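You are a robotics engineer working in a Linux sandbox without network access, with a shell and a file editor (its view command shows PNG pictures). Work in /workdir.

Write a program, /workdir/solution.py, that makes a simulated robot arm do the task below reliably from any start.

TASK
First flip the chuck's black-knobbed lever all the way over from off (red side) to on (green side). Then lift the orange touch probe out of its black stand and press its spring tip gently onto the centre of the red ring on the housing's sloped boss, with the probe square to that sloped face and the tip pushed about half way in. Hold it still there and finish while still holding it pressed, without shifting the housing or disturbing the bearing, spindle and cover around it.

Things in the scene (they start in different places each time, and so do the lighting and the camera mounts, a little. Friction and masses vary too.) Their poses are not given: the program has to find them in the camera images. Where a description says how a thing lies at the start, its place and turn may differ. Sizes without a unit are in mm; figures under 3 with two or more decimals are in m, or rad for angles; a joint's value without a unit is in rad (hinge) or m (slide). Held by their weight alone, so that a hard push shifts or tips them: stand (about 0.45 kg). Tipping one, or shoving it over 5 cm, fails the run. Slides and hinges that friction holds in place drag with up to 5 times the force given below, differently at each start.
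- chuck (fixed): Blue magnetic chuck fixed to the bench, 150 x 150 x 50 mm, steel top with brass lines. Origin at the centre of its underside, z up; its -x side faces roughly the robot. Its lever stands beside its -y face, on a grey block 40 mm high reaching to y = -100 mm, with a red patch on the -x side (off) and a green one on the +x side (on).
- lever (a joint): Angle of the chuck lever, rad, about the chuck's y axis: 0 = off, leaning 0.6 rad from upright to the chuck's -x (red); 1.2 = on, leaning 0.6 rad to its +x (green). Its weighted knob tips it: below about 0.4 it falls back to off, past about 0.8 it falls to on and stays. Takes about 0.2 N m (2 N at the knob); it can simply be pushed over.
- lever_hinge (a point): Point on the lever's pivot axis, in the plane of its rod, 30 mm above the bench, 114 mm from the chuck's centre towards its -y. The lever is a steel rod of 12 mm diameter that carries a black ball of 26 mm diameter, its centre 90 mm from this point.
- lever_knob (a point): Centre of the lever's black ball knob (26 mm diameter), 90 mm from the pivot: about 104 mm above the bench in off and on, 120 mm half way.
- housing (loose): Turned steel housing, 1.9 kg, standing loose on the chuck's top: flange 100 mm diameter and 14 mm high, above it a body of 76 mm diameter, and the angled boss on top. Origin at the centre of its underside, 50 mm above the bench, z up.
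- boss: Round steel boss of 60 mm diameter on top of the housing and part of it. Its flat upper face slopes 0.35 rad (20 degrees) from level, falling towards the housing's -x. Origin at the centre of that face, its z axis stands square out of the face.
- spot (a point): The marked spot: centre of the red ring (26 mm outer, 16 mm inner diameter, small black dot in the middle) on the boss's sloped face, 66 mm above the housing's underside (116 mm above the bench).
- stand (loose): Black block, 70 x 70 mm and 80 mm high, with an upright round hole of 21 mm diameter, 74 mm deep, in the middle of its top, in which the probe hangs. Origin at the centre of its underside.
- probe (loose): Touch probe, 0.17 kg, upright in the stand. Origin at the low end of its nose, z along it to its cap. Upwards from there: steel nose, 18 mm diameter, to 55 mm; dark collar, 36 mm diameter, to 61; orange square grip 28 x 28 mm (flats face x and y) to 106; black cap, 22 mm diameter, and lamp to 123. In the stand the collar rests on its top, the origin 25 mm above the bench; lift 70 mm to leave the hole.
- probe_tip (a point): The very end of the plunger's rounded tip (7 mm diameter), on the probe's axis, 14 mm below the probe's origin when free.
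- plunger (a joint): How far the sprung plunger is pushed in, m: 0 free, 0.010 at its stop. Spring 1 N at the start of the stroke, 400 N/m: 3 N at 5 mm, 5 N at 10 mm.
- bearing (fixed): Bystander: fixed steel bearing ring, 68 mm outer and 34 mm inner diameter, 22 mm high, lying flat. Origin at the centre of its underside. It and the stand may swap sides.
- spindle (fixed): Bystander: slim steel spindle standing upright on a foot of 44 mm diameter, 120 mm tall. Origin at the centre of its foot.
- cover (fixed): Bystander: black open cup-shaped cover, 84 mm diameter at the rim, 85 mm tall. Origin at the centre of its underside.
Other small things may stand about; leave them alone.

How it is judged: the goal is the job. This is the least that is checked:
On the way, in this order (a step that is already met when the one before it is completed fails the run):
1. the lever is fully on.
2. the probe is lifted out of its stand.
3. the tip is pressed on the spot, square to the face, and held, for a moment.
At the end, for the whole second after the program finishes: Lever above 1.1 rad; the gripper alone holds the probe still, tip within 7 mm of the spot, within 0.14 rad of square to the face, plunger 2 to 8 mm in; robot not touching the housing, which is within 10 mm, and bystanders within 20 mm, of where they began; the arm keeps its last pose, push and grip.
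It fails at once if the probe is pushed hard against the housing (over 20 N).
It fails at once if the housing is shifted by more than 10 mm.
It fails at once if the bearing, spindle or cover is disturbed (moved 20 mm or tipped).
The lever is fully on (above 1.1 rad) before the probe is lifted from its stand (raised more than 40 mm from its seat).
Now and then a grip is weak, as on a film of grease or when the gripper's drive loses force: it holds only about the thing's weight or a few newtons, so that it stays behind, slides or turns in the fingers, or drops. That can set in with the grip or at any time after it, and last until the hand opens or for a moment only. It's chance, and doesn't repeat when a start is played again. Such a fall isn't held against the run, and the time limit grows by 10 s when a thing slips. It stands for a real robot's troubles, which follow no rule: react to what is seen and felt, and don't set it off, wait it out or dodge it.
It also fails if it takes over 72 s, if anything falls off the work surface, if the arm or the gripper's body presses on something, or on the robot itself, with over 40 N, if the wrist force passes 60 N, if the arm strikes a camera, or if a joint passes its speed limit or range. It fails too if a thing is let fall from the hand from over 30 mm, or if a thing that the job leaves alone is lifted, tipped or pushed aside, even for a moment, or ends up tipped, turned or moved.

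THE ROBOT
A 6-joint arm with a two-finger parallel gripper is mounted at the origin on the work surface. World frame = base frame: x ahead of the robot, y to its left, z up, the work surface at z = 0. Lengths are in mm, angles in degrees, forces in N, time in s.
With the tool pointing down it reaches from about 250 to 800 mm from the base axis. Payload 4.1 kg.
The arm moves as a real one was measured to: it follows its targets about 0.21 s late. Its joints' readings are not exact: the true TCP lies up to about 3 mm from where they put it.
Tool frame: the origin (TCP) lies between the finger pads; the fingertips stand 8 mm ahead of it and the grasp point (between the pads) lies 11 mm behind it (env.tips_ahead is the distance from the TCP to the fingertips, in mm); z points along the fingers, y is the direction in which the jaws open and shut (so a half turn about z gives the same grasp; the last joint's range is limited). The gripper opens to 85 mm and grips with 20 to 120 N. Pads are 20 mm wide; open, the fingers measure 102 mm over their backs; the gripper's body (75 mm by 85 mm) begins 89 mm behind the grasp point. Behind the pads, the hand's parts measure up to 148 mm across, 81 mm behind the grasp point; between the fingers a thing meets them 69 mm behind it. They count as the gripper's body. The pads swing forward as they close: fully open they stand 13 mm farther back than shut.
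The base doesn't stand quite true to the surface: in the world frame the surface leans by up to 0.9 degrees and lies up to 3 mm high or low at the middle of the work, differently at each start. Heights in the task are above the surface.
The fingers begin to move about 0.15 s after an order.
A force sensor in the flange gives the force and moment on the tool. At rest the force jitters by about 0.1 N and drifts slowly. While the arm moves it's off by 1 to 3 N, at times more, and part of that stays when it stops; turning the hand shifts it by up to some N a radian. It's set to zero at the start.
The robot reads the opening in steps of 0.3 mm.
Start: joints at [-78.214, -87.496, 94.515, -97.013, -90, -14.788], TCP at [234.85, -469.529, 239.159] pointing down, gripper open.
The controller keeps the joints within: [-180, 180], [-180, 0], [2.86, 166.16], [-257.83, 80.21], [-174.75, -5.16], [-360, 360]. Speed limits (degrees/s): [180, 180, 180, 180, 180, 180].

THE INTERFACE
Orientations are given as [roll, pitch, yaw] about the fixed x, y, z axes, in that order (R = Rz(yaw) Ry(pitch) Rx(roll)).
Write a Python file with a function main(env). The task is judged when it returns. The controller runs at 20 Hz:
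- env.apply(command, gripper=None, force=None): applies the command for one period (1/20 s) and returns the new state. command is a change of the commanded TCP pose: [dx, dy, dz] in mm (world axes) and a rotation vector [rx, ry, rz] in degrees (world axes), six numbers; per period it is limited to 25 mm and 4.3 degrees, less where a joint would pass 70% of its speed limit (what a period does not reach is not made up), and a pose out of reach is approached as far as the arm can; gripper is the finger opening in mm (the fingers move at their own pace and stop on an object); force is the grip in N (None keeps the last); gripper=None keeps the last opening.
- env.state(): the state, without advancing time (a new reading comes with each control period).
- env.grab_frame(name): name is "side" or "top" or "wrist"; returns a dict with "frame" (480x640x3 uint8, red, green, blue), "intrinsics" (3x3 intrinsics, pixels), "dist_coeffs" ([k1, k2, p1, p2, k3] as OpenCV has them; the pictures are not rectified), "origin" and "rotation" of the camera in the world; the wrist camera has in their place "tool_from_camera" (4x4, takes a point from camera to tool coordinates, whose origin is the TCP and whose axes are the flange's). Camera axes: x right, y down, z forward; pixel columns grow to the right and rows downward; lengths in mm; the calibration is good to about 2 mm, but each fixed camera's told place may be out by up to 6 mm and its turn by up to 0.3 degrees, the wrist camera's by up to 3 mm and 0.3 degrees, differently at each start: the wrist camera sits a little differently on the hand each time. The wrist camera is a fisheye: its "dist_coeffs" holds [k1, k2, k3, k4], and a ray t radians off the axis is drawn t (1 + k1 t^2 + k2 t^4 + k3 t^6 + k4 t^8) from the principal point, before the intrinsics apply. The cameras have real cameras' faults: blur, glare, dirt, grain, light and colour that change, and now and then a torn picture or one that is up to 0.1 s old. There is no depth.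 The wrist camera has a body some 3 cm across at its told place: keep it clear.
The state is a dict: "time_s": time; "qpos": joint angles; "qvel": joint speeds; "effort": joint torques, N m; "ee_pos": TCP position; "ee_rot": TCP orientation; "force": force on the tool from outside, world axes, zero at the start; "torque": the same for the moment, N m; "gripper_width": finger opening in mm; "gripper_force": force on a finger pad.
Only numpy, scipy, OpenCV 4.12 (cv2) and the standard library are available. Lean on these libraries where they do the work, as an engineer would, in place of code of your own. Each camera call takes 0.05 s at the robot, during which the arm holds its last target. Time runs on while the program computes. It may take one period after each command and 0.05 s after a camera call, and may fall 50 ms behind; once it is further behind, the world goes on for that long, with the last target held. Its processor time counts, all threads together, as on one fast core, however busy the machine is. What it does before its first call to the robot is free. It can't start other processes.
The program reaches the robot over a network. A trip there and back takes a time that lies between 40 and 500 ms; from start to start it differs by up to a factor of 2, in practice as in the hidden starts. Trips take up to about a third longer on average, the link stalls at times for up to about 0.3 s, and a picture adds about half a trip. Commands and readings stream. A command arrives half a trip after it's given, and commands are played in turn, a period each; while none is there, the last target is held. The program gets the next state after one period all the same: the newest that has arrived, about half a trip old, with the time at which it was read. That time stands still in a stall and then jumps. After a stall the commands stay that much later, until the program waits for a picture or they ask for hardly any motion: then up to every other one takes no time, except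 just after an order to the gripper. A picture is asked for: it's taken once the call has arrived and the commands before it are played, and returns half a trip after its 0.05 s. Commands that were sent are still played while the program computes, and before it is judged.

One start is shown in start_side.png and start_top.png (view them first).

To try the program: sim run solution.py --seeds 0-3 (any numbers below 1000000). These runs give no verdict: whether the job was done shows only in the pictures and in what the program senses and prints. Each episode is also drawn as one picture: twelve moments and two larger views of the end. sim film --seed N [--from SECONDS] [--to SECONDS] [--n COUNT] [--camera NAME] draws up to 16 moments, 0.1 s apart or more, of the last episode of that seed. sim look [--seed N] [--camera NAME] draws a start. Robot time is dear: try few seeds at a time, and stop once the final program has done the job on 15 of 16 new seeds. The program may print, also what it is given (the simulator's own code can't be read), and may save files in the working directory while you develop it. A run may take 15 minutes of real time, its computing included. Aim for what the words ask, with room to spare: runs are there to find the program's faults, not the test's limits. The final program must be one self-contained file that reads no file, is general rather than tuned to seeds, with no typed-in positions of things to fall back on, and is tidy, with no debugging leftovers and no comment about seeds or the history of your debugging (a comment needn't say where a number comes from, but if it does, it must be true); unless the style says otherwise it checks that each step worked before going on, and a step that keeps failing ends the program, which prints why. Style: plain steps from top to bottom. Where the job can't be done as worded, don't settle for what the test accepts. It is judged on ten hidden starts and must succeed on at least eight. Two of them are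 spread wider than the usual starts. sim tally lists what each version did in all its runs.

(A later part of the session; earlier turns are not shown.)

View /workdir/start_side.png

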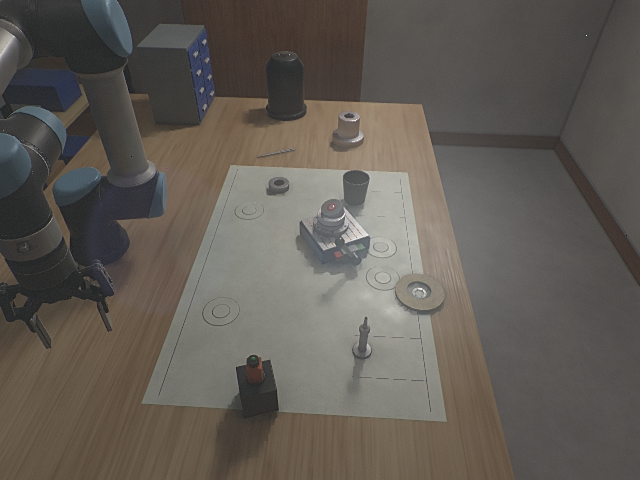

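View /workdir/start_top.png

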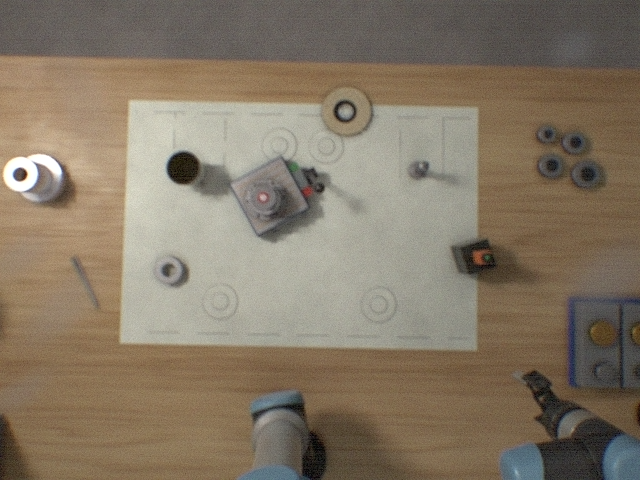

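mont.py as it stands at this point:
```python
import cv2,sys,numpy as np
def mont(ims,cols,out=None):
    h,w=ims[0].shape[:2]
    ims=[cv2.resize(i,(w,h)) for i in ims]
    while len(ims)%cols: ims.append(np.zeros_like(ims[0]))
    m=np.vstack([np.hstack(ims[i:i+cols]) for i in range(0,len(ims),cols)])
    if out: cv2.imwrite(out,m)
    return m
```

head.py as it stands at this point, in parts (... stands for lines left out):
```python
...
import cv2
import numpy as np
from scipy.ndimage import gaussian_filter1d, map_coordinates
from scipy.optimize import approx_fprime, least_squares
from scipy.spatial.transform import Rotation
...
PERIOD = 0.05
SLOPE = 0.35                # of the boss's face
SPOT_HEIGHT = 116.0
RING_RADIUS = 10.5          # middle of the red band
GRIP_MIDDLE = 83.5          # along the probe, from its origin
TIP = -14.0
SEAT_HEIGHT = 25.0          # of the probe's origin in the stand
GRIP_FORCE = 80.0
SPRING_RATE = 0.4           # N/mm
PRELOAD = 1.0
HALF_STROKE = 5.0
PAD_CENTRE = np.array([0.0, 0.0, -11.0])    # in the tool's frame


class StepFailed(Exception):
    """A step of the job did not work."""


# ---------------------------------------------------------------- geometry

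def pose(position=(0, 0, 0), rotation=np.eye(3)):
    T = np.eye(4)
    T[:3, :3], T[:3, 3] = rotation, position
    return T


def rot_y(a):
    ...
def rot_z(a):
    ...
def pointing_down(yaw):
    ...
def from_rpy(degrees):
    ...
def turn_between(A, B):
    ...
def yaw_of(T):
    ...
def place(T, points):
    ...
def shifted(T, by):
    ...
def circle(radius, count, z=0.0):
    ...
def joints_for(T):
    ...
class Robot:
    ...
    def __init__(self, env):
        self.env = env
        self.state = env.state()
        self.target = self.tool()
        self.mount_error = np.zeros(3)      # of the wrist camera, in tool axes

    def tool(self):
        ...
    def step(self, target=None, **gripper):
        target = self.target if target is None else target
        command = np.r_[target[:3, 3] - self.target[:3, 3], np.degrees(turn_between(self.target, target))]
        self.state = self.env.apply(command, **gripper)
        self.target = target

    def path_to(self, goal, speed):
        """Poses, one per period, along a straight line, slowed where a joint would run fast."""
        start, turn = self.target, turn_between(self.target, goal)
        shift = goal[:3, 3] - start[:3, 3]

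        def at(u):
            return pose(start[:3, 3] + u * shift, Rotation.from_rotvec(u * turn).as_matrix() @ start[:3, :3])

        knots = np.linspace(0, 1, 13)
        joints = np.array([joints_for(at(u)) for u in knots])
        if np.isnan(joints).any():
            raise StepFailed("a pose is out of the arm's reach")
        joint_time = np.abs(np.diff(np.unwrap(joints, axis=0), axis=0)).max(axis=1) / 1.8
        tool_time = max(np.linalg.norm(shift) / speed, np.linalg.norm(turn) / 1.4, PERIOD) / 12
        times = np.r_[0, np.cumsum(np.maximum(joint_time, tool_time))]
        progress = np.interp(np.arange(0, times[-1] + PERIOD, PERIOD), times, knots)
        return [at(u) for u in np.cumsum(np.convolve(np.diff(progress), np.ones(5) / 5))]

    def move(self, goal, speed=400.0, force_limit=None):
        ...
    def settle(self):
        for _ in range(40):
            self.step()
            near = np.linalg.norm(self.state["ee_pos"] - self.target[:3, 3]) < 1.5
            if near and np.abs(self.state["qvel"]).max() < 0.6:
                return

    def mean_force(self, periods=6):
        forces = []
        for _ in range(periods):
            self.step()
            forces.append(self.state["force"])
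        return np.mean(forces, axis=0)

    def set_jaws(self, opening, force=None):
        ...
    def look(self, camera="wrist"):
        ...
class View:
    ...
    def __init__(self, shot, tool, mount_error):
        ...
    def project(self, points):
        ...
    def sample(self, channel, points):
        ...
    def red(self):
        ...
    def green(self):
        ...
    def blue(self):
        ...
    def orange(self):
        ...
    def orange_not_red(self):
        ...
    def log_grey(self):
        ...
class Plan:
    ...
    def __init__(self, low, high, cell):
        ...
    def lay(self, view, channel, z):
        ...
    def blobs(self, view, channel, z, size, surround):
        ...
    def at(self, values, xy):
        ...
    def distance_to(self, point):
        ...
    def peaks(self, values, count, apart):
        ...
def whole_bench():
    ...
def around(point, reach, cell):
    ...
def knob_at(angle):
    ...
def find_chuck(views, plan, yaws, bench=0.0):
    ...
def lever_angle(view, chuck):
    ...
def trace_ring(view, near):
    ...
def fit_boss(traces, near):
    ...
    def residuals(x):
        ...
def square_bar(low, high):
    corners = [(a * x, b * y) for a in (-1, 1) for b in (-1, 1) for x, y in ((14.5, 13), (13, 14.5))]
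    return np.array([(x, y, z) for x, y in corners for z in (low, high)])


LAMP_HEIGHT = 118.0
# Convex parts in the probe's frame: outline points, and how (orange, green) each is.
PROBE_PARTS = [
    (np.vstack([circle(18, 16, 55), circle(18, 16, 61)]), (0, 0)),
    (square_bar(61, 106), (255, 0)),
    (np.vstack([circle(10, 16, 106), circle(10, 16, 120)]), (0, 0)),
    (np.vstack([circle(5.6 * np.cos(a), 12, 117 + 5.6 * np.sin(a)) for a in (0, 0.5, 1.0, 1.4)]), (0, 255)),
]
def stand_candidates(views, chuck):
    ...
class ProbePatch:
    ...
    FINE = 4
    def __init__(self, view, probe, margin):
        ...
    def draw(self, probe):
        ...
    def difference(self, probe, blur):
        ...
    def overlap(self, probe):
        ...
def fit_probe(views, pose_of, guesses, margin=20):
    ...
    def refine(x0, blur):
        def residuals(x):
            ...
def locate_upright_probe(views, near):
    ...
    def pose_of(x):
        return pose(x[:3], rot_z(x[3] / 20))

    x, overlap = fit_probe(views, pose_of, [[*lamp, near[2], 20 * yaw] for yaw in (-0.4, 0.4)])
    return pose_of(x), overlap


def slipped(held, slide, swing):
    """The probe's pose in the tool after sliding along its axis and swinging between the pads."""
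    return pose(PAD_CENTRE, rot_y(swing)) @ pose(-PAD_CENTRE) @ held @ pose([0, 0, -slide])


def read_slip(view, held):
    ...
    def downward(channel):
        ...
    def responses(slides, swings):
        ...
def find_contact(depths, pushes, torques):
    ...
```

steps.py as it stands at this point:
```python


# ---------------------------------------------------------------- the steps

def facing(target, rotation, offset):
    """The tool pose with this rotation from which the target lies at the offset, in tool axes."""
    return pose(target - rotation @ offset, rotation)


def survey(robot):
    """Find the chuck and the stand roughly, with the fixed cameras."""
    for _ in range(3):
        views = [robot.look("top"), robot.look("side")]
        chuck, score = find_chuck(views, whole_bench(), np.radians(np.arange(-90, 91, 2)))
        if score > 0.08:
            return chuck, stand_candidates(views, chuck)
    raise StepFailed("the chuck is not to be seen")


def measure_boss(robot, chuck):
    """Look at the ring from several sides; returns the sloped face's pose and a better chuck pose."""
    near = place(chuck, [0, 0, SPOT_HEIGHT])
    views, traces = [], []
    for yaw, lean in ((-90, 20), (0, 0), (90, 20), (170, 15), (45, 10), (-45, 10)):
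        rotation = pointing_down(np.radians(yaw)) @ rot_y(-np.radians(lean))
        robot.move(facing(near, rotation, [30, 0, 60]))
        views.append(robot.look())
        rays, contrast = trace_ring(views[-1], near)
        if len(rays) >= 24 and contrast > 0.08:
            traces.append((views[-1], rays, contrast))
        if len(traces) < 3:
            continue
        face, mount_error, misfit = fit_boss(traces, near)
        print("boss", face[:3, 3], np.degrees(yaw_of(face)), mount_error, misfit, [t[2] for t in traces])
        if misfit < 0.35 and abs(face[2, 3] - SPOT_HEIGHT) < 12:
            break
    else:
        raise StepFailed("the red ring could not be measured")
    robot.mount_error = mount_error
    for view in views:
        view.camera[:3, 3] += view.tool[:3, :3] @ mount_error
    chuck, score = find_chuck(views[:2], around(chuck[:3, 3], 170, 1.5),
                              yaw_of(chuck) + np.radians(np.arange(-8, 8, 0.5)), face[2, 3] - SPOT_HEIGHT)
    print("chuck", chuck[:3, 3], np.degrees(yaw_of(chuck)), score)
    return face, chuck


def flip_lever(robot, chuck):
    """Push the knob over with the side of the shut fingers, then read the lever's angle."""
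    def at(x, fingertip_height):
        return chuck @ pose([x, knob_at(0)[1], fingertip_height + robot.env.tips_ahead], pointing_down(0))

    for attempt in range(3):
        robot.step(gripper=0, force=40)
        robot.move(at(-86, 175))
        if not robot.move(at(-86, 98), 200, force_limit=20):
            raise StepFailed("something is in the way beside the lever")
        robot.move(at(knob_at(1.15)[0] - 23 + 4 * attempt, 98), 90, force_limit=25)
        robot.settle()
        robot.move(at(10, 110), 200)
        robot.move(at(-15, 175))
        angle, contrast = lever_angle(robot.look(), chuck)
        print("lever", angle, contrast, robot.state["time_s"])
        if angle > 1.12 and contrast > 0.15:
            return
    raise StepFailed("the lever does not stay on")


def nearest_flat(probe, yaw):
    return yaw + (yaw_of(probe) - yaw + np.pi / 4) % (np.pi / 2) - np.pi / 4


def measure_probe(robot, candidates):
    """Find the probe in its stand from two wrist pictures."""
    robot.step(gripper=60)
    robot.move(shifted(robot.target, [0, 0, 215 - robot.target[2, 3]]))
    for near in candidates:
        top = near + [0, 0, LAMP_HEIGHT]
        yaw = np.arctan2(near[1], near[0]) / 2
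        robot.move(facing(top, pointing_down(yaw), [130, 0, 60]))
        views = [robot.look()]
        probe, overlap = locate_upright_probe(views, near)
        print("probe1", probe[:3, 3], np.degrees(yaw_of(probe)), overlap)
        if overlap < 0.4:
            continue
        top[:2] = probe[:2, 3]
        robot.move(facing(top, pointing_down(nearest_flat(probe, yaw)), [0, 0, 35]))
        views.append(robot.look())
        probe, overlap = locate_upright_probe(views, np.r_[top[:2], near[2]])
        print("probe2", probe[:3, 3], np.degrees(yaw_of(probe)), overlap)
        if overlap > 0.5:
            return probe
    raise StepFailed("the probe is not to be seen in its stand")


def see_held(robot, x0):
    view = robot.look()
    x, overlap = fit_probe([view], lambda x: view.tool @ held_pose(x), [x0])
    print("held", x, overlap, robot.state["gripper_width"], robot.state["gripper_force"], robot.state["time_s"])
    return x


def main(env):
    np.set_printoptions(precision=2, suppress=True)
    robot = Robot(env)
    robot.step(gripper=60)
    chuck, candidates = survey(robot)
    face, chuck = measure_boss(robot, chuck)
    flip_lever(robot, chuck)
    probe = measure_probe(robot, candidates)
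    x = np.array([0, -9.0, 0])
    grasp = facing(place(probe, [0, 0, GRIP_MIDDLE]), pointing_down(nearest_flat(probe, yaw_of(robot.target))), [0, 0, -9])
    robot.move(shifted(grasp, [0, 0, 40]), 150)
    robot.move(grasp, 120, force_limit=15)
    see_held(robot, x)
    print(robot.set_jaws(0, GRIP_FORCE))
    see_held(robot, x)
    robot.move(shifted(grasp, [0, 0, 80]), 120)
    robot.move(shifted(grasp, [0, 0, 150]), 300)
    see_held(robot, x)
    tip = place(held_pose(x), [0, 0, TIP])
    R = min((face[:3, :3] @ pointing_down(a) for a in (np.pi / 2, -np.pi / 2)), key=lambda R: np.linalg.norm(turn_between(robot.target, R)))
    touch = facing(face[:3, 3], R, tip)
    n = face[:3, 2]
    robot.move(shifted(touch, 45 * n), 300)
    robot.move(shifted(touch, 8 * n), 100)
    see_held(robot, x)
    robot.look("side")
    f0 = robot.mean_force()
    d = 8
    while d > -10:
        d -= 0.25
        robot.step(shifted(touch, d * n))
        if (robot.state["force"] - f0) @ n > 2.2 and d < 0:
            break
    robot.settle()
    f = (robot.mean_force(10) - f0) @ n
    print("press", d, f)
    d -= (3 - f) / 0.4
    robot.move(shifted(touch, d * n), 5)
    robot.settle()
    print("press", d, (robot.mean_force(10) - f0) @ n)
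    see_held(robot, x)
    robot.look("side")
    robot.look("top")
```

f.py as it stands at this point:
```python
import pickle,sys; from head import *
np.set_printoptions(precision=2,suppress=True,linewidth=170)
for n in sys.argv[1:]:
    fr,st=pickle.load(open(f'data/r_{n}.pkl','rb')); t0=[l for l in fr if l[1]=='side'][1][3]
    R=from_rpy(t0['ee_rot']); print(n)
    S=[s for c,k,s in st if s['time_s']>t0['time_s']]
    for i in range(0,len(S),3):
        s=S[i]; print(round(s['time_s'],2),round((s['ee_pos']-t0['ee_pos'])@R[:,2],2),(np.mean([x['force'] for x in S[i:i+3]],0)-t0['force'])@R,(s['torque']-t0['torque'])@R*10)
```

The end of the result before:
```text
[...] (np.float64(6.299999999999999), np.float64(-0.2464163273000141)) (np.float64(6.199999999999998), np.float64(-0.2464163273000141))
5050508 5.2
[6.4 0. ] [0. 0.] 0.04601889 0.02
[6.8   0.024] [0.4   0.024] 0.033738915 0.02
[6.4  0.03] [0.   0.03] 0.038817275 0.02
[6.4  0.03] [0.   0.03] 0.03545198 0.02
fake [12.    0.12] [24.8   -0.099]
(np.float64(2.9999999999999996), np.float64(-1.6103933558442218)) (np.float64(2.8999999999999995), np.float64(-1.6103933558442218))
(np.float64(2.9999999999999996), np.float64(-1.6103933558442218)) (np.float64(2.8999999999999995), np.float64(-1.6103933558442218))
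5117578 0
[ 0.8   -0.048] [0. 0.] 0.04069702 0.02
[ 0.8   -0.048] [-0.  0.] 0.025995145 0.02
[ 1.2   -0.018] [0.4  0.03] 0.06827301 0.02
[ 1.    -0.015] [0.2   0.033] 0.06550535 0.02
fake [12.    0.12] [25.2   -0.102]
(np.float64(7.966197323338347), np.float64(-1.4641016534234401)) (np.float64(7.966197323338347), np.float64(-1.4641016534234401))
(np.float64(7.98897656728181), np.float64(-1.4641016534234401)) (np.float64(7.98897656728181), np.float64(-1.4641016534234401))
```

```bash
cd /workdir; python3 - <<'E'
s=open('head.py').read()
s=s.replace('''    """A step of the job did not work."""
''','''    """A step of the job did not work."""


class ProbeLost(Exception):
    """The probe is no longer in the hand."""
''')
s=s.replace('''of the wrist camera, in tool axes
''','''of the wrist camera, in tool axes
        self.carrying = False
''')
s=s.replace('''        self.target = target

    def path_to(self, goal, speed):''','''        self.target = target
        if self.carrying and self.state["gripper_width"] < 12:
            self.carrying = False
            raise ProbeLost("the fingers have shut on nothing")

    def path_to(self, goal, speed):''')
s=s.replace('''        return [at(u) for u in np.cumsum(np.convolve(np.diff(progress), np.ones(5) / 5))]''','''        ramp = 10 if self.carrying else 5
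        return [at(u) for u in np.cumsum(np.convolve(np.diff(progress), np.ones(ramp) / ramp))]''')
s=s.replace('''    def mean_force(''','''    def rise_to(self, height):
        if self.target[2, 3] < height:
            self.move(shifted(self.target, [0, 0, height - self.target[2, 3]]), 250)

    def mean_force(''')
s=s.replace('''def slipped(held''','''def locate_lying_probe(views, middle):
    """Pose of the probe lying with its grip near a point (x axis up), and how well it matches."""
    def pose_of(x):
        return (pose(x[:3], rot_z(x[3] / 40) @ rot_y(-np.pi / 2 - x[4] / 40) @ rot_z(x[5] / 20))
                @ pose([0, 0, -GRIP_MIDDLE]))

    guesses = [[*middle, 40 * heading, 0, 0] for heading in np.arange(6) * np.pi / 3]
    x, overlap = fit_probe(views, pose_of, guesses, margin=35)
    print("lying", x[:3], np.degrees(x[3:] / [40, 40, 20]), overlap)
    return pose_of([*x[:5], 0]), overlap


def orange_ray(view, plan, height):
    """The ray to the most orange thing on the plan, and how orange it is."""
    orange = plan.blobs(view, view.orange_not_red().clip(0) * (view.orange() / (view.r + 0.2)).clip(0, 0.3), height, 10, 35)
    ray = np.r_[plan.peaks(orange, 1, 0)[0], height] - view.camera[:3, 3]
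    return ray / np.linalg.norm(ray), orange.max()


def slipped(held''')
open('head.py','w').write(s)
s=open('steps.py').read()
s=s[:s.index("def see_held")]
s=s.replace("    robot.move(shifted(robot.target, [0, 0, 215 - robot.target[2, 3]]))\n","    robot.rise_to(215)\n")
s+='''class Grip:
    """Where the probe sits in the hand, followed by comparing wrist pictures with the first one."""

    def __init__(self, robot, held):
        self.robot, self.first, self.held = robot, held, held
        self.reference, self.contrast = read_slip(robot.look(), held)
        self.slip = np.zeros(2)

    def has_slipped(self):
        """Look again, and bring the probe's pose up to date if it has moved."""
        for _ in range(2):
            slip = read_slip(self.robot.look(), self.first)[0] - self.reference
            print("slip", slip, self.robot.state["gripper_width"], self.robot.state["gripper_force"], self.robot.state["time_s"])
            if (np.abs(slip - self.slip) < [3.0, 0.05]).all():
                return False
        self.slip, self.held = slip, slipped(self.first, *slip)
        print(f"The probe has slid {slip[0]:.0f} mm and swung {slip[1]:.2f} rad in the fingers.")
        return True


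def close_on_probe(robot, grasp, probe):
    """Come in along the fingers and grip the probe by its flats; None if that did not work."""
    start = grasp @ pose([0, 0, -60])
    robot.move(start, 200)
    arrived = robot.move(grasp, 100, force_limit=15)
    robot.settle()
    if arrived and 22 < robot.set_jaws(0, GRIP_FORCE) < 30:
        return Grip(robot, np.linalg.inv(grasp) @ probe)
    robot.set_jaws(60)
    robot.move(start, 150)
    return None


def take_from_stand(robot, probe):
    """Grip the probe and lift it out. If it slips while still in its hole, seat it and grip anew."""
    for _ in range(4):
        yaw = nearest_flat(probe, yaw_of(robot.target))
        probe = pose(probe[:3, 3], rot_z(yaw))
        grasp = facing(place(probe, [0, 0, GRIP_MIDDLE]), pointing_down(yaw), PAD_CENTRE + [0, 0, 0.5])
        grip = close_on_probe(robot, grasp, probe)
        if grip:
            robot.move(shifted(grasp, [0, 0, 25]), 80)
            if not grip.has_slipped():
                robot.carrying = True
                robot.move(shifted(grasp, [0, 0, 150]), 200)
                return grip
            robot.move(shifted(grasp, [0, 0, np.clip(grip.slip[0] + 3, 3, 25)]), 60, force_limit=10)
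            robot.settle()
            robot.set_jaws(60)
        probe = measure_probe(robot, [probe[:3, 3]])
    raise StepFailed("the probe will not come out of its stand")


def press_pose(robot, face, held):
    """The tool pose that puts the free tip on the spot, square to the face.

    Of the turns about the probe's axis it takes a near one with the hand upright and the probe's
    weight not swinging it between the pads.
    """
    options = []
    for turn in np.radians(np.arange(0, 360, 30)):
        probe = face @ pose([0, 0, -TIP], rot_z(turn))
        tool = probe @ np.linalg.inv(held)
        if joints_for(shifted(tool, HOVER * face[:3, 2]))[2] > 0.3 and joints_for(tool)[2] > 0.3:
            cost = np.linalg.norm(turn_between(robot.target, tool)) + 8 * np.arccos(-tool[2, 2]) + 6 * abs(probe[2, 0])
            options.append((cost, tool))
    if not options:
        raise StepFailed("the spot is out of reach")
    return min(options, key=lambda option: option[0])[1]


def push_in(robot, touch, normal, margin):
    """Creep along the normal from a margin above the touching pose, and push the plunger half in.

    Returns whether the spring's force is then felt, and stays, while the arm holds still.
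    """
    robot.move(shifted(touch, margin * normal), 100, force_limit=8)
    robot.settle()
    free = robot.mean_force() @ normal
    depths, pushes, torques = [], [], []

    def step_to(depth):
        robot.step(shifted(touch, -depth * normal))
        depths.append((touch[:3, 3] - robot.state["ee_pos"]) @ normal)
        pushes.append(robot.state["force"] @ normal - free)
        torques.append(robot.state["torque"])

    for depth in np.arange(-margin, margin + 6, 5.0 * PERIOD):
        step_to(depth)
        if len(pushes) > 8 and (np.mean(pushes[-3:]) > 1.8 or pushes[-1] > 4):
            break
    else:
        return False
    for _ in range(8):
        step_to(depth)
    contact, before = find_contact(np.array(depths), np.array(pushes), np.array(torques))
    # The arm gives a little under the load, so it is sent slightly further.
    robot.move(shifted(touch, -(contact + HALF_STROKE + 0.5) * normal), 5)
    robot.settle()
    held_forces = [robot.mean_force(10) @ normal - free - before for _ in range(3)]
    print("press", contact, depth, before, np.array(held_forces), robot.state["time_s"])
    return 1.8 < min(held_forces) and max(held_forces) < 4.2 and np.ptp(held_forces) < 0.6


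def press_on_spot(robot, face, grip):
    """Carry the probe over the spot and press; back off and press again if the press is not right."""
    normal = face[:3, 2]
    robot.move(shifted(press_pose(robot, face, grip.held), HOVER * normal), 300)
    for _ in range(4):
        grip.has_slipped()
        touch = press_pose(robot, face, grip.held)
        margin = 9 if np.allclose(grip.held[:3, 2], [0, 0, -1]) else 14
        if push_in(robot, touch, normal, margin) and not grip.has_slipped():
            return
        robot.move(shifted(robot.target, 40 * normal), 100)
    raise StepFailed("the probe will not stay pressed on the spot")


def find_fallen_probe(robot, seat):
    """Search from above for the probe; returns its pose and whether it stands in its stand."""
    fell_at = robot.tool()[:3, 3] * [1, 1, 0]
    robot.step(gripper=52)
    robot.rise_to(250)
    outward = np.arctan2(fell_at[1], fell_at[0])
    for yaw in outward + np.radians([0, 120, -120]):
        robot.move(facing(fell_at, pointing_down(yaw), [50, 0, 280]))
        view = robot.look()
        ray, strength = orange_ray(view, around(fell_at, 320, 4), 40)
        eye = view.camera[:3, 3]
        print("search", strength, eye + ray * (20 - eye[2]) / ray[2])
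        if strength < 0.008:
            continue
        if np.linalg.norm(np.cross(place(seat, [0, 0, GRIP_MIDDLE]) - eye, ray)) < 18:
            return measure_probe(robot, [seat[:3, 3]]), True
        middle = eye + ray * (35 - eye[2]) / ray[2]
        views, rays = [], []
        for side in (-1, 1):
            robot.move(facing(middle, pointing_down(outward), [70, 100 * side, 140]))
            views.append(robot.look())
            rays.append(orange_ray(views[-1], around(middle, 70, 2), 35)[0])
        across = [np.eye(3) - np.outer(r, r) for r in rays]
        middle = np.linalg.solve(sum(across), sum(A @ v.camera[:3, 3] for A, v in zip(across, views)))
        probe, overlap = locate_lying_probe(views, middle)
        if overlap > 0.5:
            return probe, False
    raise StepFailed("the fallen probe is not to be seen")


def hand_is_clear(tool, chuck, face, seat):
    """Whether the part-open hand keeps off the chuck, the lever, the housing and the stand."""
    sections = ((10, 33, 4), (10, 36, -25), (18, 52, -50), (20, 70, -85), (38, 43, -100), (38, 43, -190))
    hand = place(tool, [(a * x, b * y, z) for x, y, z in sections for a in (-1, 0, 1) for b in (-1, -0.7, 0.7, 1)])
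    x, y, z = place(np.linalg.inv(chuck), hand).T
    from_housing = np.linalg.norm(hand[:, :2] - face[:2, 3], axis=1)
    from_stand = np.linalg.norm(hand[:, :2] - seat[:2, 3], axis=1)
    return not (((abs(x) < 77) & (abs(y) < 77) & (z < 51))
                | ((abs(x) < 45) & (abs(y + 100) < 30) & (z < 42))
                | ((abs(x - 35) < 35) & (abs(y + 114) < 16) & (z < 120))
                | ((from_housing < 53) & (z < 67)) | ((from_housing < 41) & (z < 130))
                | ((from_stand < 48) & (z < 84))).any()


def take_from_bench(robot, probe, chuck, face, seat):
    """Grip the lying probe with the hand leaning over its cap, and lift it."""
    for lean in np.radians([45, 30, 15]):
        rotation = probe[:3, :3] @ (rot_y(np.pi / 2 - lean) @ pointing_down(0)).T
        above_axis = 19 * np.cos(lean) + 10 * np.sin(lean) - 11
        grasp = facing(place(probe, [above_axis, 0, GRIP_MIDDLE + 5]), rotation, PAD_CENTRE)
        over = shifted(grasp @ pose([0, 0, -60]), [0, 0, 190 - grasp[2, 3] - 45])
        if all(joints_for(T)[2] > 0.3 and hand_is_clear(T, chuck, face, seat) for T in (grasp, grasp @ pose([0, 0, -60]), over)):
            break
    else:
        raise StepFailed("the probe has fallen where the hand cannot get at it")
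    robot.move(over)
    grip = close_on_probe(robot, grasp, probe)
    if not grip:
        raise ProbeLost("the grip missed")
    robot.carrying = True
    robot.rise_to(250)
    return grip


def do_job(robot):
    robot.step(gripper=60)
    chuck, stand_places = survey(robot)
    face, chuck = measure_boss(robot, chuck)
    flip_lever(robot, chuck)
    seat = measure_probe(robot, stand_places)
    probe, in_stand = seat, True
    for _ in range(3):
        try:
            if in_stand:
                grip = take_from_stand(robot, probe)
            else:
                grip = take_from_bench(robot, probe, chuck, face, seat)
            press_on_spot(robot, face, grip)
            return
        except ProbeLost as reason:
            print(f"The probe is lost: {reason}.", robot.state["time_s"])
            probe, in_stand = find_fallen_probe(robot, seat)
    raise StepFailed("the probe keeps getting lost")


def main(env):
    try:
        do_job(Robot(env))
    except StepFailed as reason:
        print(f"Stopped: {reason}.")
    else:
        print("Done: the lever is on and the probe is held pressed on the spot.")
'''
open('steps.py','w').write(s)
s=open('head.py').read()
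s=s.replace("GRIP_FORCE = 80.0","HOVER = 55.0                # of the tip over the spot, at the end of the carry\nGRIP_FORCE = 80.0")
# model shift
s=s.replace("square_bar(61, 106)","square_bar(63, 107)").replace("circle(10, 16, 106), circle(10, 16, 120)","circle(10, 16, 107), circle(10, 16, 121)").replace("117 + 5.6","119.5 + 5.6")
open('head.py','w').write(s)
E
cat head.py steps.py harness.py > dev.py; sim run dev.py --seeds 5-12
```

```text
seed 5: ran (36.38 s, 0.26 s of it while the program computed)
  peaks (forces smoothed over 0.04 s; joint_speed as a share of its limit): {'wrist_N': 7.54, 'joint_speed': 0.56}
  printed:
    boss [534.42 105.43 115.54] -28.257001931365103 [-2.69 -0.85 -0.06] 0.11703971580546207 [np.float32(0.41991556), np.float32(0.4438231), np.float32(0.4194916)]
    chuck [543.8  102.82  -0.46] -4.0 0.48964995
    lever 1.2099999999999993 1.4323616 14.5833
    probe1 [451.05 431.61  23.41] -12.093130891971077 0.832247
    probe2 [450.24 431.04  28.42] -14.775510658740338 0.76130015
    slip [0. 0.] 25.128 78.60760733114148 23.3333
    slip [-0.2  0. ] 25.128 78.6137175770051 27.0333
    press 0.4882008408562948 6.5 -0.731982586183123 [3.02 2.96 2.92] 34.6583
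    slip [-1.4  -0.02] 25.128 79.12262971653149 35.0
    Done: the lever is on and the probe is held pressed on the spot.
    data/r_5097992.pkl
seed 6: ran (37.24 s, 0.17 s of it while the program computed)
  peaks (forces smoothed over 0.04 s; joint_speed as a share of its limit): {'wrist_N': 1.48, 'joint_speed': 0.49}
  printed:
    boss [717.82 -10.9  116.04] -30.024616534839776 [-0.16 -1.15  0.15] 0.06324991358424178 [np.float32(0.189028), np.float32(0.42686266), np.float32(0.40424737)]
    chuck [705.42 -15.62   0.04] -14.500000000000002 0.4238152
    lever -0.07000000000000002 0.68931264 20.6
    lever -0.07000000000000002 0.68978006 28.2083
    lever -0.07000000000000002 0.68503505 35.8583
    Stopped: the lever does not stay on.
    data/r_5500935.pkl
seed 7: ran (45.21 s, 0.39 s of it while the program computed)
  peaks (forces smoothed over 0.04 s; joint_speed as a share of its limit): {'wrist_N': 7.09, 'joint_speed': 0.5}
  printed:
    boss [699.06  -9.11 117.27] -9.544595909319336 [-0.06  0.61 -0.06] 0.0642134749398006 [np.float32(0.33686975), np.float32(0.5328472), np.float32(0.47571394)]
    chuck [698.72 -22.19   1.27] -26.500000000000007 0.4267208
    lever 1.1699999999999993 0.80691266 14.725
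    probe1 [ 463.94 -362.71   22.28] -18.43788689824963 0.7691484
    probe2 [ 463.93 -363.38   21.43] -21.23253949141517 0.76402247
    slip [25.2  0. ] 27.222000000000005 13.444005846977234 23.1833
    slip [25.4  0. ] 27.222000000000005 13.447676450014114 23.4917
    The probe has slid 25 mm and swung 0.00 rad in the fingers.
    probe1 [ 463.57 -362.57   24.23] -21.78611718848623 0.78140414
    probe2 [ 463.9  -363.37   21.96] -21.485915840889856 0.76559025
    slip [ 0.6  -0.01] 25.128 78.80568085703999 32.5583
    slip [0. 0.] 25.128 78.84806791786104 36.475
    press -1.6019204701604082 1.0 0.9917198690187634 [2.08 2.05 2.1 ] 43.2333
    slip [0. 0.] 25.128 79.1727365506813 43.7583
    Done: the lever is on and the probe is held pressed on the spot.
    data/r_4875115.pkl
seed 8: ran (34.28 s, 0.26 s of it while the program computed)
  peaks (forces smoothed over 0.04 s; joint_speed as a share of its limit): {'wrist_N': 7.84, 'joint_speed': 0.38}
  printed:
    boss [471.15 185.13 115.61] 22.192106328440694 [0.24 0.6  0.05] 0.1053645952596064 [np.float32(0.34415212), np.float32(0.41108412), np.float32(0.44409627)]
    chuck [463.69 176.05  -0.39] 33.5 0.39598113
    lever 1.2399999999999993 0.8186858 13.925
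    probe1 [452.88 365.72  23.51] 0.3911961484064376 0.7886166
    probe2 [452.53 365.52  25.2 ] 0.4358305137215311 0.7845636
    slip [1.4  0.02] 25.128 78.80936649504952 22.2583
    slip [0.8  0.03] 25.128 78.85787896346301 25.5667
    press -1.0025342028180377 3.0 -0.15138742237463565 [3.12 3.15 3.16] 32.6083
    slip [ 0.4  -0.01] 25.128 79.20381505507976 32.9167
    Done: the lever is on and the probe is held pressed on the spot.
    data/r_5380355.pkl
seed 9: ran (34.63 s, 0.42 s of it while the program computed)
  peaks (forces smoothed over 0.04 s; joint_speed as a share of its limit): {'wrist_N': 12.19, 'joint_speed': 0.46}
  printed:
    boss [561.44 -38.45 113.99] 17.16942910147097 [-0.6  -1.43 -0.17] 0.06797866925668504 [np.float32(0.18395507), np.float32(0.22529098), np.float32(0.23257217)]
    chuck [554.38 -52.47  -2.01] -2.5 0.40723133
    lever 1.2099999999999993 0.7408641 13.625
    probe1 [338.37 262.88  21.34] -33.50650167150882 0.8350328
    probe2 [337.25 262.65  25.85] -31.800537893976905 0.80548066
    slip [1.2  0.02] 25.128 78.7929948605597 22.55
    slip [1.8  0.01] 25.128 78.83750243112445 26.275
    press -2.5706984514954776 -0.25 0.530382956573755 [3.56 3.32 3.39] 32.8833
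    slip [1.4  0.02] 25.128 79.11431098356843 33.2167
    Done: the lever is on and the probe is held pressed on the spot.
    data/r_5226741.pkl
seed 10: ran (35.54 s, 0.44 s of it while the program computed)
  peaks (forces smoothed over 0.04 s; joint_speed as a share of its limit): {'wrist_N': 10.4, 'joint_speed': 0.4}
  printed:
    boss [617.06  51.55 117.04] -85.53480005174089 [0.59 2.04 0.22] 0.135586701033674 [np.float32(0.15754564), np.float32(0.18835536), np.float32(0.49154013)]
    chuck [612.03  41.79   1.04] 7.500000000000001 0.4437272
    lever 1.1699999999999993 0.69693583 13.975
    probe1 [ 408.57 -388.44   26.92] -16.59513914448555 0.7872196
    probe2 [ 408.85 -389.21   24.62] -17.23360247974555 0.77277356
    slip [1.2  0.02] 25.128 78.61880882643163 22.2417
    slip [1.4  0.02] 25.128 78.7400121241808 26.4667
    press 1.3241654737552526 4.75 0.1445604735271151 [2.57 2.81 2.85] 33.8167
    slip [1.4  0.02] 25.128 78.81027585826814 34.125
    Done: the lever is on and the probe is held pressed on the spot.
    data/r_5493270.pkl
seed 11: ran (35.03 s, 0.44 s of it while the program computed)
  peaks (forces smoothed over 0.04 s; joint_speed as a share of its limit): {'wrist_N': 8.67, 'joint_speed': 0.45}
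  printed:
    boss [669.59 -24.25 112.68] -66.96692437273325 [ 1.49 -1.29 -0.07] 0.07490034424069306 [np.float32(0.1897883), np.float32(0.3216822), np.float32(0.34831983)]
    chuck [666.69 -42.1   -3.32] -43.50000000000001 0.40584952
    lever 1.1699999999999993 0.4757351 14.3083
    probe1 [ 468.8  -278.72   23.33] 16.049712521439105 0.8113243
    probe2 [ 469.29 -279.12   20.79] 14.222893316400247 0.785759
    slip [0. 0.] 25.477000000000004 77.86203158204444 22.4417
    slip [0.2 0. ] 25.477000000000004 77.87125335715245 25.9667
    press 1.360179615249228 4.5 0.6449497885300367 [2.76 2.77 2.85] 33.3083
    slip [1.2  0.02] 25.477000000000004 78.24425141501706 33.6167
    Done: the lever is on and the probe is held pressed on the spot.
    data/r_4990329.pkl
seed 12: ran (31.72 s, 0.28 s of it while the program computed)
  peaks (forces smoothed over 0.04 s; joint_speed as a share of its limit): {'wrist_N': 11.62, 'joint_speed': 0.39}
  printed:
    boss [526.36 -11.25 114.83] -29.86157936417787 [-0.95  0.28 -0.07] 0.07220022036197558 [np.float32(0.30424917), np.float32(0.33514917), np.float32(0.30462548)]
    chuck [530.06 -12.85  -1.17] -6.000000000000001 0.46611956
    lever 1.1599999999999993 1.3047599 13.1583
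    probe1 [ 459.55 -281.6    33.75] 8.182570468680094 0.78670865
    probe2 [ 460.74 -282.22   28.23] 6.284920703832393 0.7677685
    slip [0. 0.] 25.128 78.22100442097508 20.3667
    slip [0. 0.] 25.128 78.2084164238779 23.675
    press -3.218289097198179 -1.25 0.7698570648863531 [2.97 3.07 2.99] 30.0667
    slip [0. 0.] 25.128 78.69117242119728 30.375
    Done: the lever is on and the probe is held pressed on the spot.
    data/r_5066773.pkl
seed 5 drawn, picture: /workdir/pics/film_16_5.png
seed 6 drawn, picture: /workdir/pics/film_16_6.png
seed 7 drawn, picture: /workdir/pics/film_16_7.png
seed 8 drawn, picture: /workdir/pics/film_16_8.png
seed 9 drawn, picture: /workdir/pics/film_16_9.png
seed 10 drawn, picture: /workdir/pics/film_16_10.png
seed 11 drawn, picture: /workdir/pics/film_16_11.png
seed 12 drawn, picture: /workdir/pics/film_16_12.png
8 run
```

```bash
cd /workdir; cat > g.py <<'E'
import pickle,sys; from head import *
np.set_printoptions(precision=1,suppress=True,linewidth=170)
fr,st=pickle.load(open(f'data/r_{sys.argv[1]}.pkl','rb')); p=np.array(fr[0][3]['ee_pos'])
for i,(c,k,s) in enumerate(st):
    p=p+c[:3]
    if i%6==0 and s['time_s']<22: print(round(s['time_s'],2),p,s['ee_pos'],s['qpos'],s['ee_rot'])
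E
python3 g.py 5500935
cat > f.py <<'E'
import pickle,sys,cv2; from head import *; from mont import mont
A=[]
for n in sys.argv[1:]:
    fr,st=pickle.load(open(f'data/r_{n}.pkl','rb')); t0=fr[-1][3]
    R=from_rpy(t0['ee_rot']); S=[s for c,k,s in st if s['time_s']>t0['time_s']-7.5]
    d=np.array([(s['ee_pos']-t0['ee_pos'])@R[:,2] for s in S]); f=np.array([-(s['force']@R[:,2]) for s in S]); tq=np.array([s['torque']@R for s in S])
    k=d>-15; d,f,tq=d[k],f[k],tq[k]; f-=f[:10].mean(); tq-=tq[:10].mean(0)
    im=np.full((300,480,3),255,np.uint8)
    for x in range(-15,1): cv2.line(im,(int(450+x*30),0),(int(450+x*30),300),(225,)*3 if x%5 else (120,)*3)
    for y in range(5): cv2.line(im,(0,240-50*y),(480,240-50*y),(200,)*3)
    for y,c in ((f,(0,0,0)),(np.abs(tq[:,0])*5,(255,0,0)),(np.abs(tq[:,1])*5,(0,0,255))): cv2.polylines(im,[np.c_[450+d*30,240-50*y].astype(np.int32)],False,c)
    cv2.putText(im,n,(5,20),0,.6,(0,0,0)); A.append(im)
mont(A,4,'m1.png')
E
python3 f.py 5097992 4875115 5380355 5226741 5493270 4990329 5066773
```

View /workdir/m1.png

```text
0.0 [ 234.9 -469.5  239.2] [ 234.8 -469.5  239.2] [-78.2 -87.5  94.5 -97.  -90.  -14.8] [-180.     0.   -63.4]
0.93 [ 291.8 -413.7  232.3] [ 236.4 -468.   238.9] [-78.  -87.5  94.6 -97.  -90.  -14.5] [-180.     0.1  -63.5]
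1.22 [ 377.2 -330.1  222. ] [ 273.9 -432.3  234.5] [-72.9 -88.2  95.5 -95.7 -89.8  -7.4] [-179.6    1.6  -65.6]
1.52 [ 462.6 -246.4  211.6] [ 314.6 -392.8  229.5] [-67.2 -88.2  95.9 -94.4 -89.2   0.7] [-179.3    3.3  -67.9]
1.81 [ 547.9 -162.7  201.3] [ 392.  -318.6  220.3] [-56.3 -86.4  94.9 -92.5 -87.1  15.7] [-178.8    6.6  -72.1]
2.12 [633.3 -79.  191. ] [ 479.3 -233.4  210. ] [-44.4 -81.7  91.1 -91.4 -83.3  32.2] [-178.7   10.3  -77. ]
2.42 [699.7 -14.  182.9] [ 564.5 -149.9  199.9] [-34.1 -74.9  84.7 -91.1 -78.9  47.1] [-178.9   14.   -81.9]
2.73 [702.1 -11.7 182.7] [651.5 -64.5 189.5] [-25.  -66.1  75.2 -91.1 -74.1  60.9] [-179.4   17.8  -86.9]
3.01 [702.1 -11.7 182.7] [695.9 -18.3 183.4] [-20.7 -60.9  69.1 -90.9 -71.6  67.7] [-179.9   19.7  -89.6]
3.31 [702.1 -11.7 182.7] [701.7 -12.1 182.7] [-20.2 -60.3  68.2 -90.8 -71.3  68.6] [-180.   20.  -90.]
3.92 [698.1 -12.7 181.8] [702.  -11.7 182.6] [-20.1 -60.2  68.2 -90.8 -71.3  68.7] [-180.   20.  -90.]
4.19 [690.3 -14.7 180. ] [700.  -12.3 182.1] [-19.6 -59.9  67.4 -90.  -72.6  63. ] [-178.9   18.8  -83.6]
4.53 [682.4 -16.7 178.3] [692.3 -14.1 180.3] [-17.7 -59.7  66.3 -89.  -78.   41.9] [-176.2   13.7  -60. ]
4.83 [674.6 -18.7 176.6] [684.6 -16.1 178.6] [-15.7 -61.   68.1 -91.2 -83.1  21.4] [-175.8    8.1  -37.2]
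5.12 [672.1 -19.4 176. ] [677.2 -18.  176.9] [-14.  -63.6  72.7 -96.3 -87.6   0.8] [-177.6    2.8  -14.9]
5.42 [672.1 -19.4 176. ] [672.6 -19.1 176.2] [ -13.2  -65.6   76.3 -100.4  -89.7  -11.5] [-179.7    0.3   -1.7]
5.72 [672.1 -19.4 176. ] [672.1 -19.3 176. ] [ -13.2  -65.8   76.7 -100.9  -90.   -13. ] [-180.     0.    -0.1]
6.3 [674.7 -20.  176.6] [672.1 -19.4 176. ] [ -13.1  -65.8   76.8 -100.9  -90.   -13.1] [180.  -0.   0.]
6.63 [682.6 -22.  178.3] [673.8 -19.9 176.4] [-12.6 -65.   75.4 -99.7 -91.1 -17.9] [179.1   0.9   5.2]
6.93 [690.4 -24.1 180.1] [680.3 -21.6 177.7] [-10.6 -62.5  71.2 -96.6 -95.7 -35.1] [176.6   5.   24.5]
7.22 [698.3 -26.1 181.8] [687.6 -23.5 179.2] [  -8.4  -60.6   68.7  -95.6 -100.9  -54.7] [175.7  10.3  46.1]
7.52 [702.1 -27.  182.7] [695.5 -25.4 180.9] [  -6.2  -60.2   69.   -98.  -106.2  -76.3] [177.   15.9  69.8]
7.83 [702.1 -27.  182.7] [701.2 -26.7 182.4] [  -5.   -60.6   70.9 -101.6 -109.4  -92.5] [179.5  19.5  87.2]
8.13 [702.1 -27.  182.7] [702.  -27.  182.6] [  -4.8  -60.7   71.2 -102.2 -109.9  -94.9] [180.   20.   89.8]
8.68 [702.9 -26.7 182.6] [702.1 -27.  182.6] [  -4.8  -60.7   71.2 -102.3 -109.9  -95.1] [180.  20.  90.]
9.01 [706.7 -25.2 182.3] [702.6 -26.9 182.5] [  -4.9  -61.2   72.1 -103.5 -109.7  -97.9] [-179.9   19.8   92.6]
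9.32 [710.7 -23.6 182.1] [705.7 -25.5 182.1] [  -5.9  -64.3   78.  -111.8 -106.7 -118.6] [-179.2   18.5  111.6]
9.6 [714.5 -22.  181.8] [709.3 -24.1 181.7] [  -8.1  -67.1   83.1 -118.8 -101.1 -143.2] [-179.    16.9  133.9]
9.9 [715.3 -21.7 181.7] [713.1 -22.6 181.5] [ -11.1  -68.7   85.5 -121.9  -93.5 -168.9] [-179.5   15.4  157.4]
10.2 [715.3 -21.7 181.7] [715.1 -21.9 181.7] [ -12.7  -68.9   85.8 -121.8  -89.7 -181.4] [-179.9   15.   168.7]
10.47 [715.3 -21.7 181.7] [715.3 -21.7 181.7] [ -12.8  -68.9   85.8 -121.8  -89.3 -182.6] [-180.    15.   169.9]
11.18 [712.  -24.  181.8] [715.3 -21.7 181.7] [ -12.8  -68.9   85.8 -121.8  -89.3 -182.7] [-180.   15.  170.]
11.47 [695.8 -34.9 181.9] [713.5 -22.8 181.7] [ -13.2  -69.2   86.1 -121.8  -88.8 -185.7] [-179.6   15.   172.8]
11.77 [679.2 -46.3 182.1] [701.3 -31.3 181.8] [ -15.2  -70.7   87.9 -121.2  -86.2 -205.1] [-177.4   14.3 -169.3]
12.07 [662.5 -57.6 182.3] [684.9 -42.5 182. ] [ -17.8  -72.1   88.9 -118.7  -83.3 -231.2] [-174.8   12.5 -145.3]
12.38 [645.8 -69.  182.5] [667.9 -54.1 182.2] [ -20.   -72.8   88.8 -114.6  -81.7 -258.2] [-173.1    9.8 -120.5]
12.68 [629.1 -80.3 182.7] [654.7 -63.  182.3] [ -21.2  -73.    88.1 -111.1  -81.5 -278.7] [-172.7    7.4 -101.6]
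12.98 [612.4 -91.7 182.8] [638.6 -74.  182.5] [ -22.2  -73.2   87.2 -107.2  -82.7 -303. ] [-173.4    4.4  -78.7]
13.27 [ 596.6 -102.5  183. ] [622.9 -84.6 182.6] [ -22.6  -73.5   86.9 -104.5  -84.8 -326.2] [-175.     2.   -56.3]
13.57 [ 593.6 -104.5  171.1] [606.3 -95.1 182.8] [ -22.6  -74.4   87.6 -103.2  -87.8 -350.6] [-177.8    0.3  -32.1]
13.87 [ 593.6 -104.5  116.3] [606.2 -73.6 181.7] [ -19.   -74.2   87.5 -103.3  -91.1 -359.1] [178.9  -0.  -19.9]
14.18 [ 598.9 -105.8  106.1] [607.2 -68.4 146.7] [ -18.2  -72.8   91.  -108.2  -91.8 -359.9] [178.2  -0.  -18.3]
14.48 [ 624.1 -112.3  106.1] [607.7 -68.2 110.7] [ -18.2  -71.    94.1 -113.1  -91.8 -359.9] [178.2   0.  -18.2]
14.59 [ 650.3 -119.1  106.1] [610.9 -69.  107.8] [ -18.1  -70.5   93.8 -113.3  -91.8 -359.9] [178.2   0.  -18.2]
15.08 [ 676.4 -125.9  106.1] [642.7 -77.2 106.1] [ -17.9  -66.2   88.  -111.8  -91.8 -359.7] [178.2  -0.  -18.2]
15.38 [ 698.5 -131.6  106.1] [665.5 -83.1 106.2] [ -17.8  -63.2   83.5 -110.3  -91.8 -359.6] [178.2  -0.  -18.2]
15.68 [ 700.2 -132.   106.1] [692.2 -90.  106.2] [ -17.7  -59.7   78.  -108.3  -91.8 -359.5] [178.2  -0.  -18.2]
15.97 [ 700.2 -132.   106.1] [710.2 -94.7 106. ] [ -17.6  -57.2   74.  -106.9  -91.8 -359.4] [178.2  -0.  -18.2]
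16.27 [ 700.2 -132.   106.1] [713.1 -95.5 106. ] [ -17.6  -56.8   73.4 -106.6  -91.8 -359.4] [178.2  -0.  -18.2]
16.57 [ 700.2 -132.   106.1] [713.3 -95.5 106. ] [ -17.6  -56.7   73.3 -106.6  -91.8 -359.4] [178.2  -0.  -18.2]
16.88 [ 700.2 -132.   106.1] [713.4 -95.5 106. ] [ -17.6  -56.7   73.3 -106.6  -91.8 -359.4] [178.2  -0.  -18.2]
17.05 [ 700.2 -132.   106.1] [713.4 -95.5 106. ] [ -17.6  -56.7   73.3 -106.6  -91.8 -359.4] [178.2  -0.  -18.2]
17.48 [ 700.2 -132.   106.1] [713.4 -95.5 106.1] [ -17.6  -56.7   73.3 -106.6  -91.8 -359.4] [178.2  -0.  -18.2]
17.77 [ 686.6 -128.5  118.1] [713.2 -95.5 106.2] [ -17.6  -56.8   73.3 -106.6  -91.8 -359.4] [178.2  -0.  -18.2]
18.07 [ 665.1 -122.9  175.7] [703.3 -92.9 115.3] [ -17.6  -58.5   74.7 -106.2  -91.8 -359.4] [178.2  -0.  -18.2]
18.37 [ 662.4 -122.2  183.1] [686.4 -88.6 155.5] [ -17.7  -62.3   74.5 -102.3  -91.8 -359.5] [178.2  -0.  -18.2]
18.67 [ 662.4 -122.2  183.1] [676.6 -86.  181. ] [ -17.8  -64.4   73.9  -99.6  -91.8 -359.6] [178.2  -0.  -18.2]
18.98 [ 662.4 -122.2  183.1] [675.6 -85.7 182.9] [ -17.8  -64.5   73.8  -99.3  -91.8 -359.6] [178.2  -0.  -18.2]
19.27 [ 662.4 -122.2  183.1] [675.6 -85.7 183. ] [ -17.8  -64.5   73.8  -99.3  -91.8 -359.6] [178.2  -0.  -18.2]
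19.56 [ 662.4 -122.2  183.1] [675.6 -85.7 183. ] [ -17.8  -64.5   73.8  -99.3  -91.8 -359.6] [178.2  -0.  -18.2]
19.87 [ 662.4 -122.2  183.1] [675.6 -85.7 183.1] [ -17.8  -64.5   73.8  -99.3  -91.8 -359.6] [178.2  -0.  -18.2]
20.15 [ 662.4 -122.2  183.1] [675.6 -85.7 183. ] [ -17.8  -64.5   73.8  -99.3  -91.8 -359.6] [178.2  -0.  -18.2]
20.9 [ 611.6 -109.1  183.1] [675.4 -85.7 183. ] [ -17.8  -64.6   73.9  -99.3  -91.8 -359.6] [178.2  -0.  -18.2]
21.2 [ 593.6 -104.5  171.1] [641.6 -77.  183.4] [ -18.   -69.4   80.7 -101.3  -91.8 -359.7] [178.2   0.  -18.2]
21.51 [ 593.6 -104.5  116.3] [610.3 -68.8 176.5] [ -18.1  -73.5   87.4 -103.9  -91.8 -359.9] [178.2  -0.1 -18.2]
21.8 [ 598.9 -105.8  106.1] [607.4 -68.1 132.7] [ -18.2  -72.2   92.2 -110.1  -91.8 -359.9] [178.2  -0.  -18.2]
```

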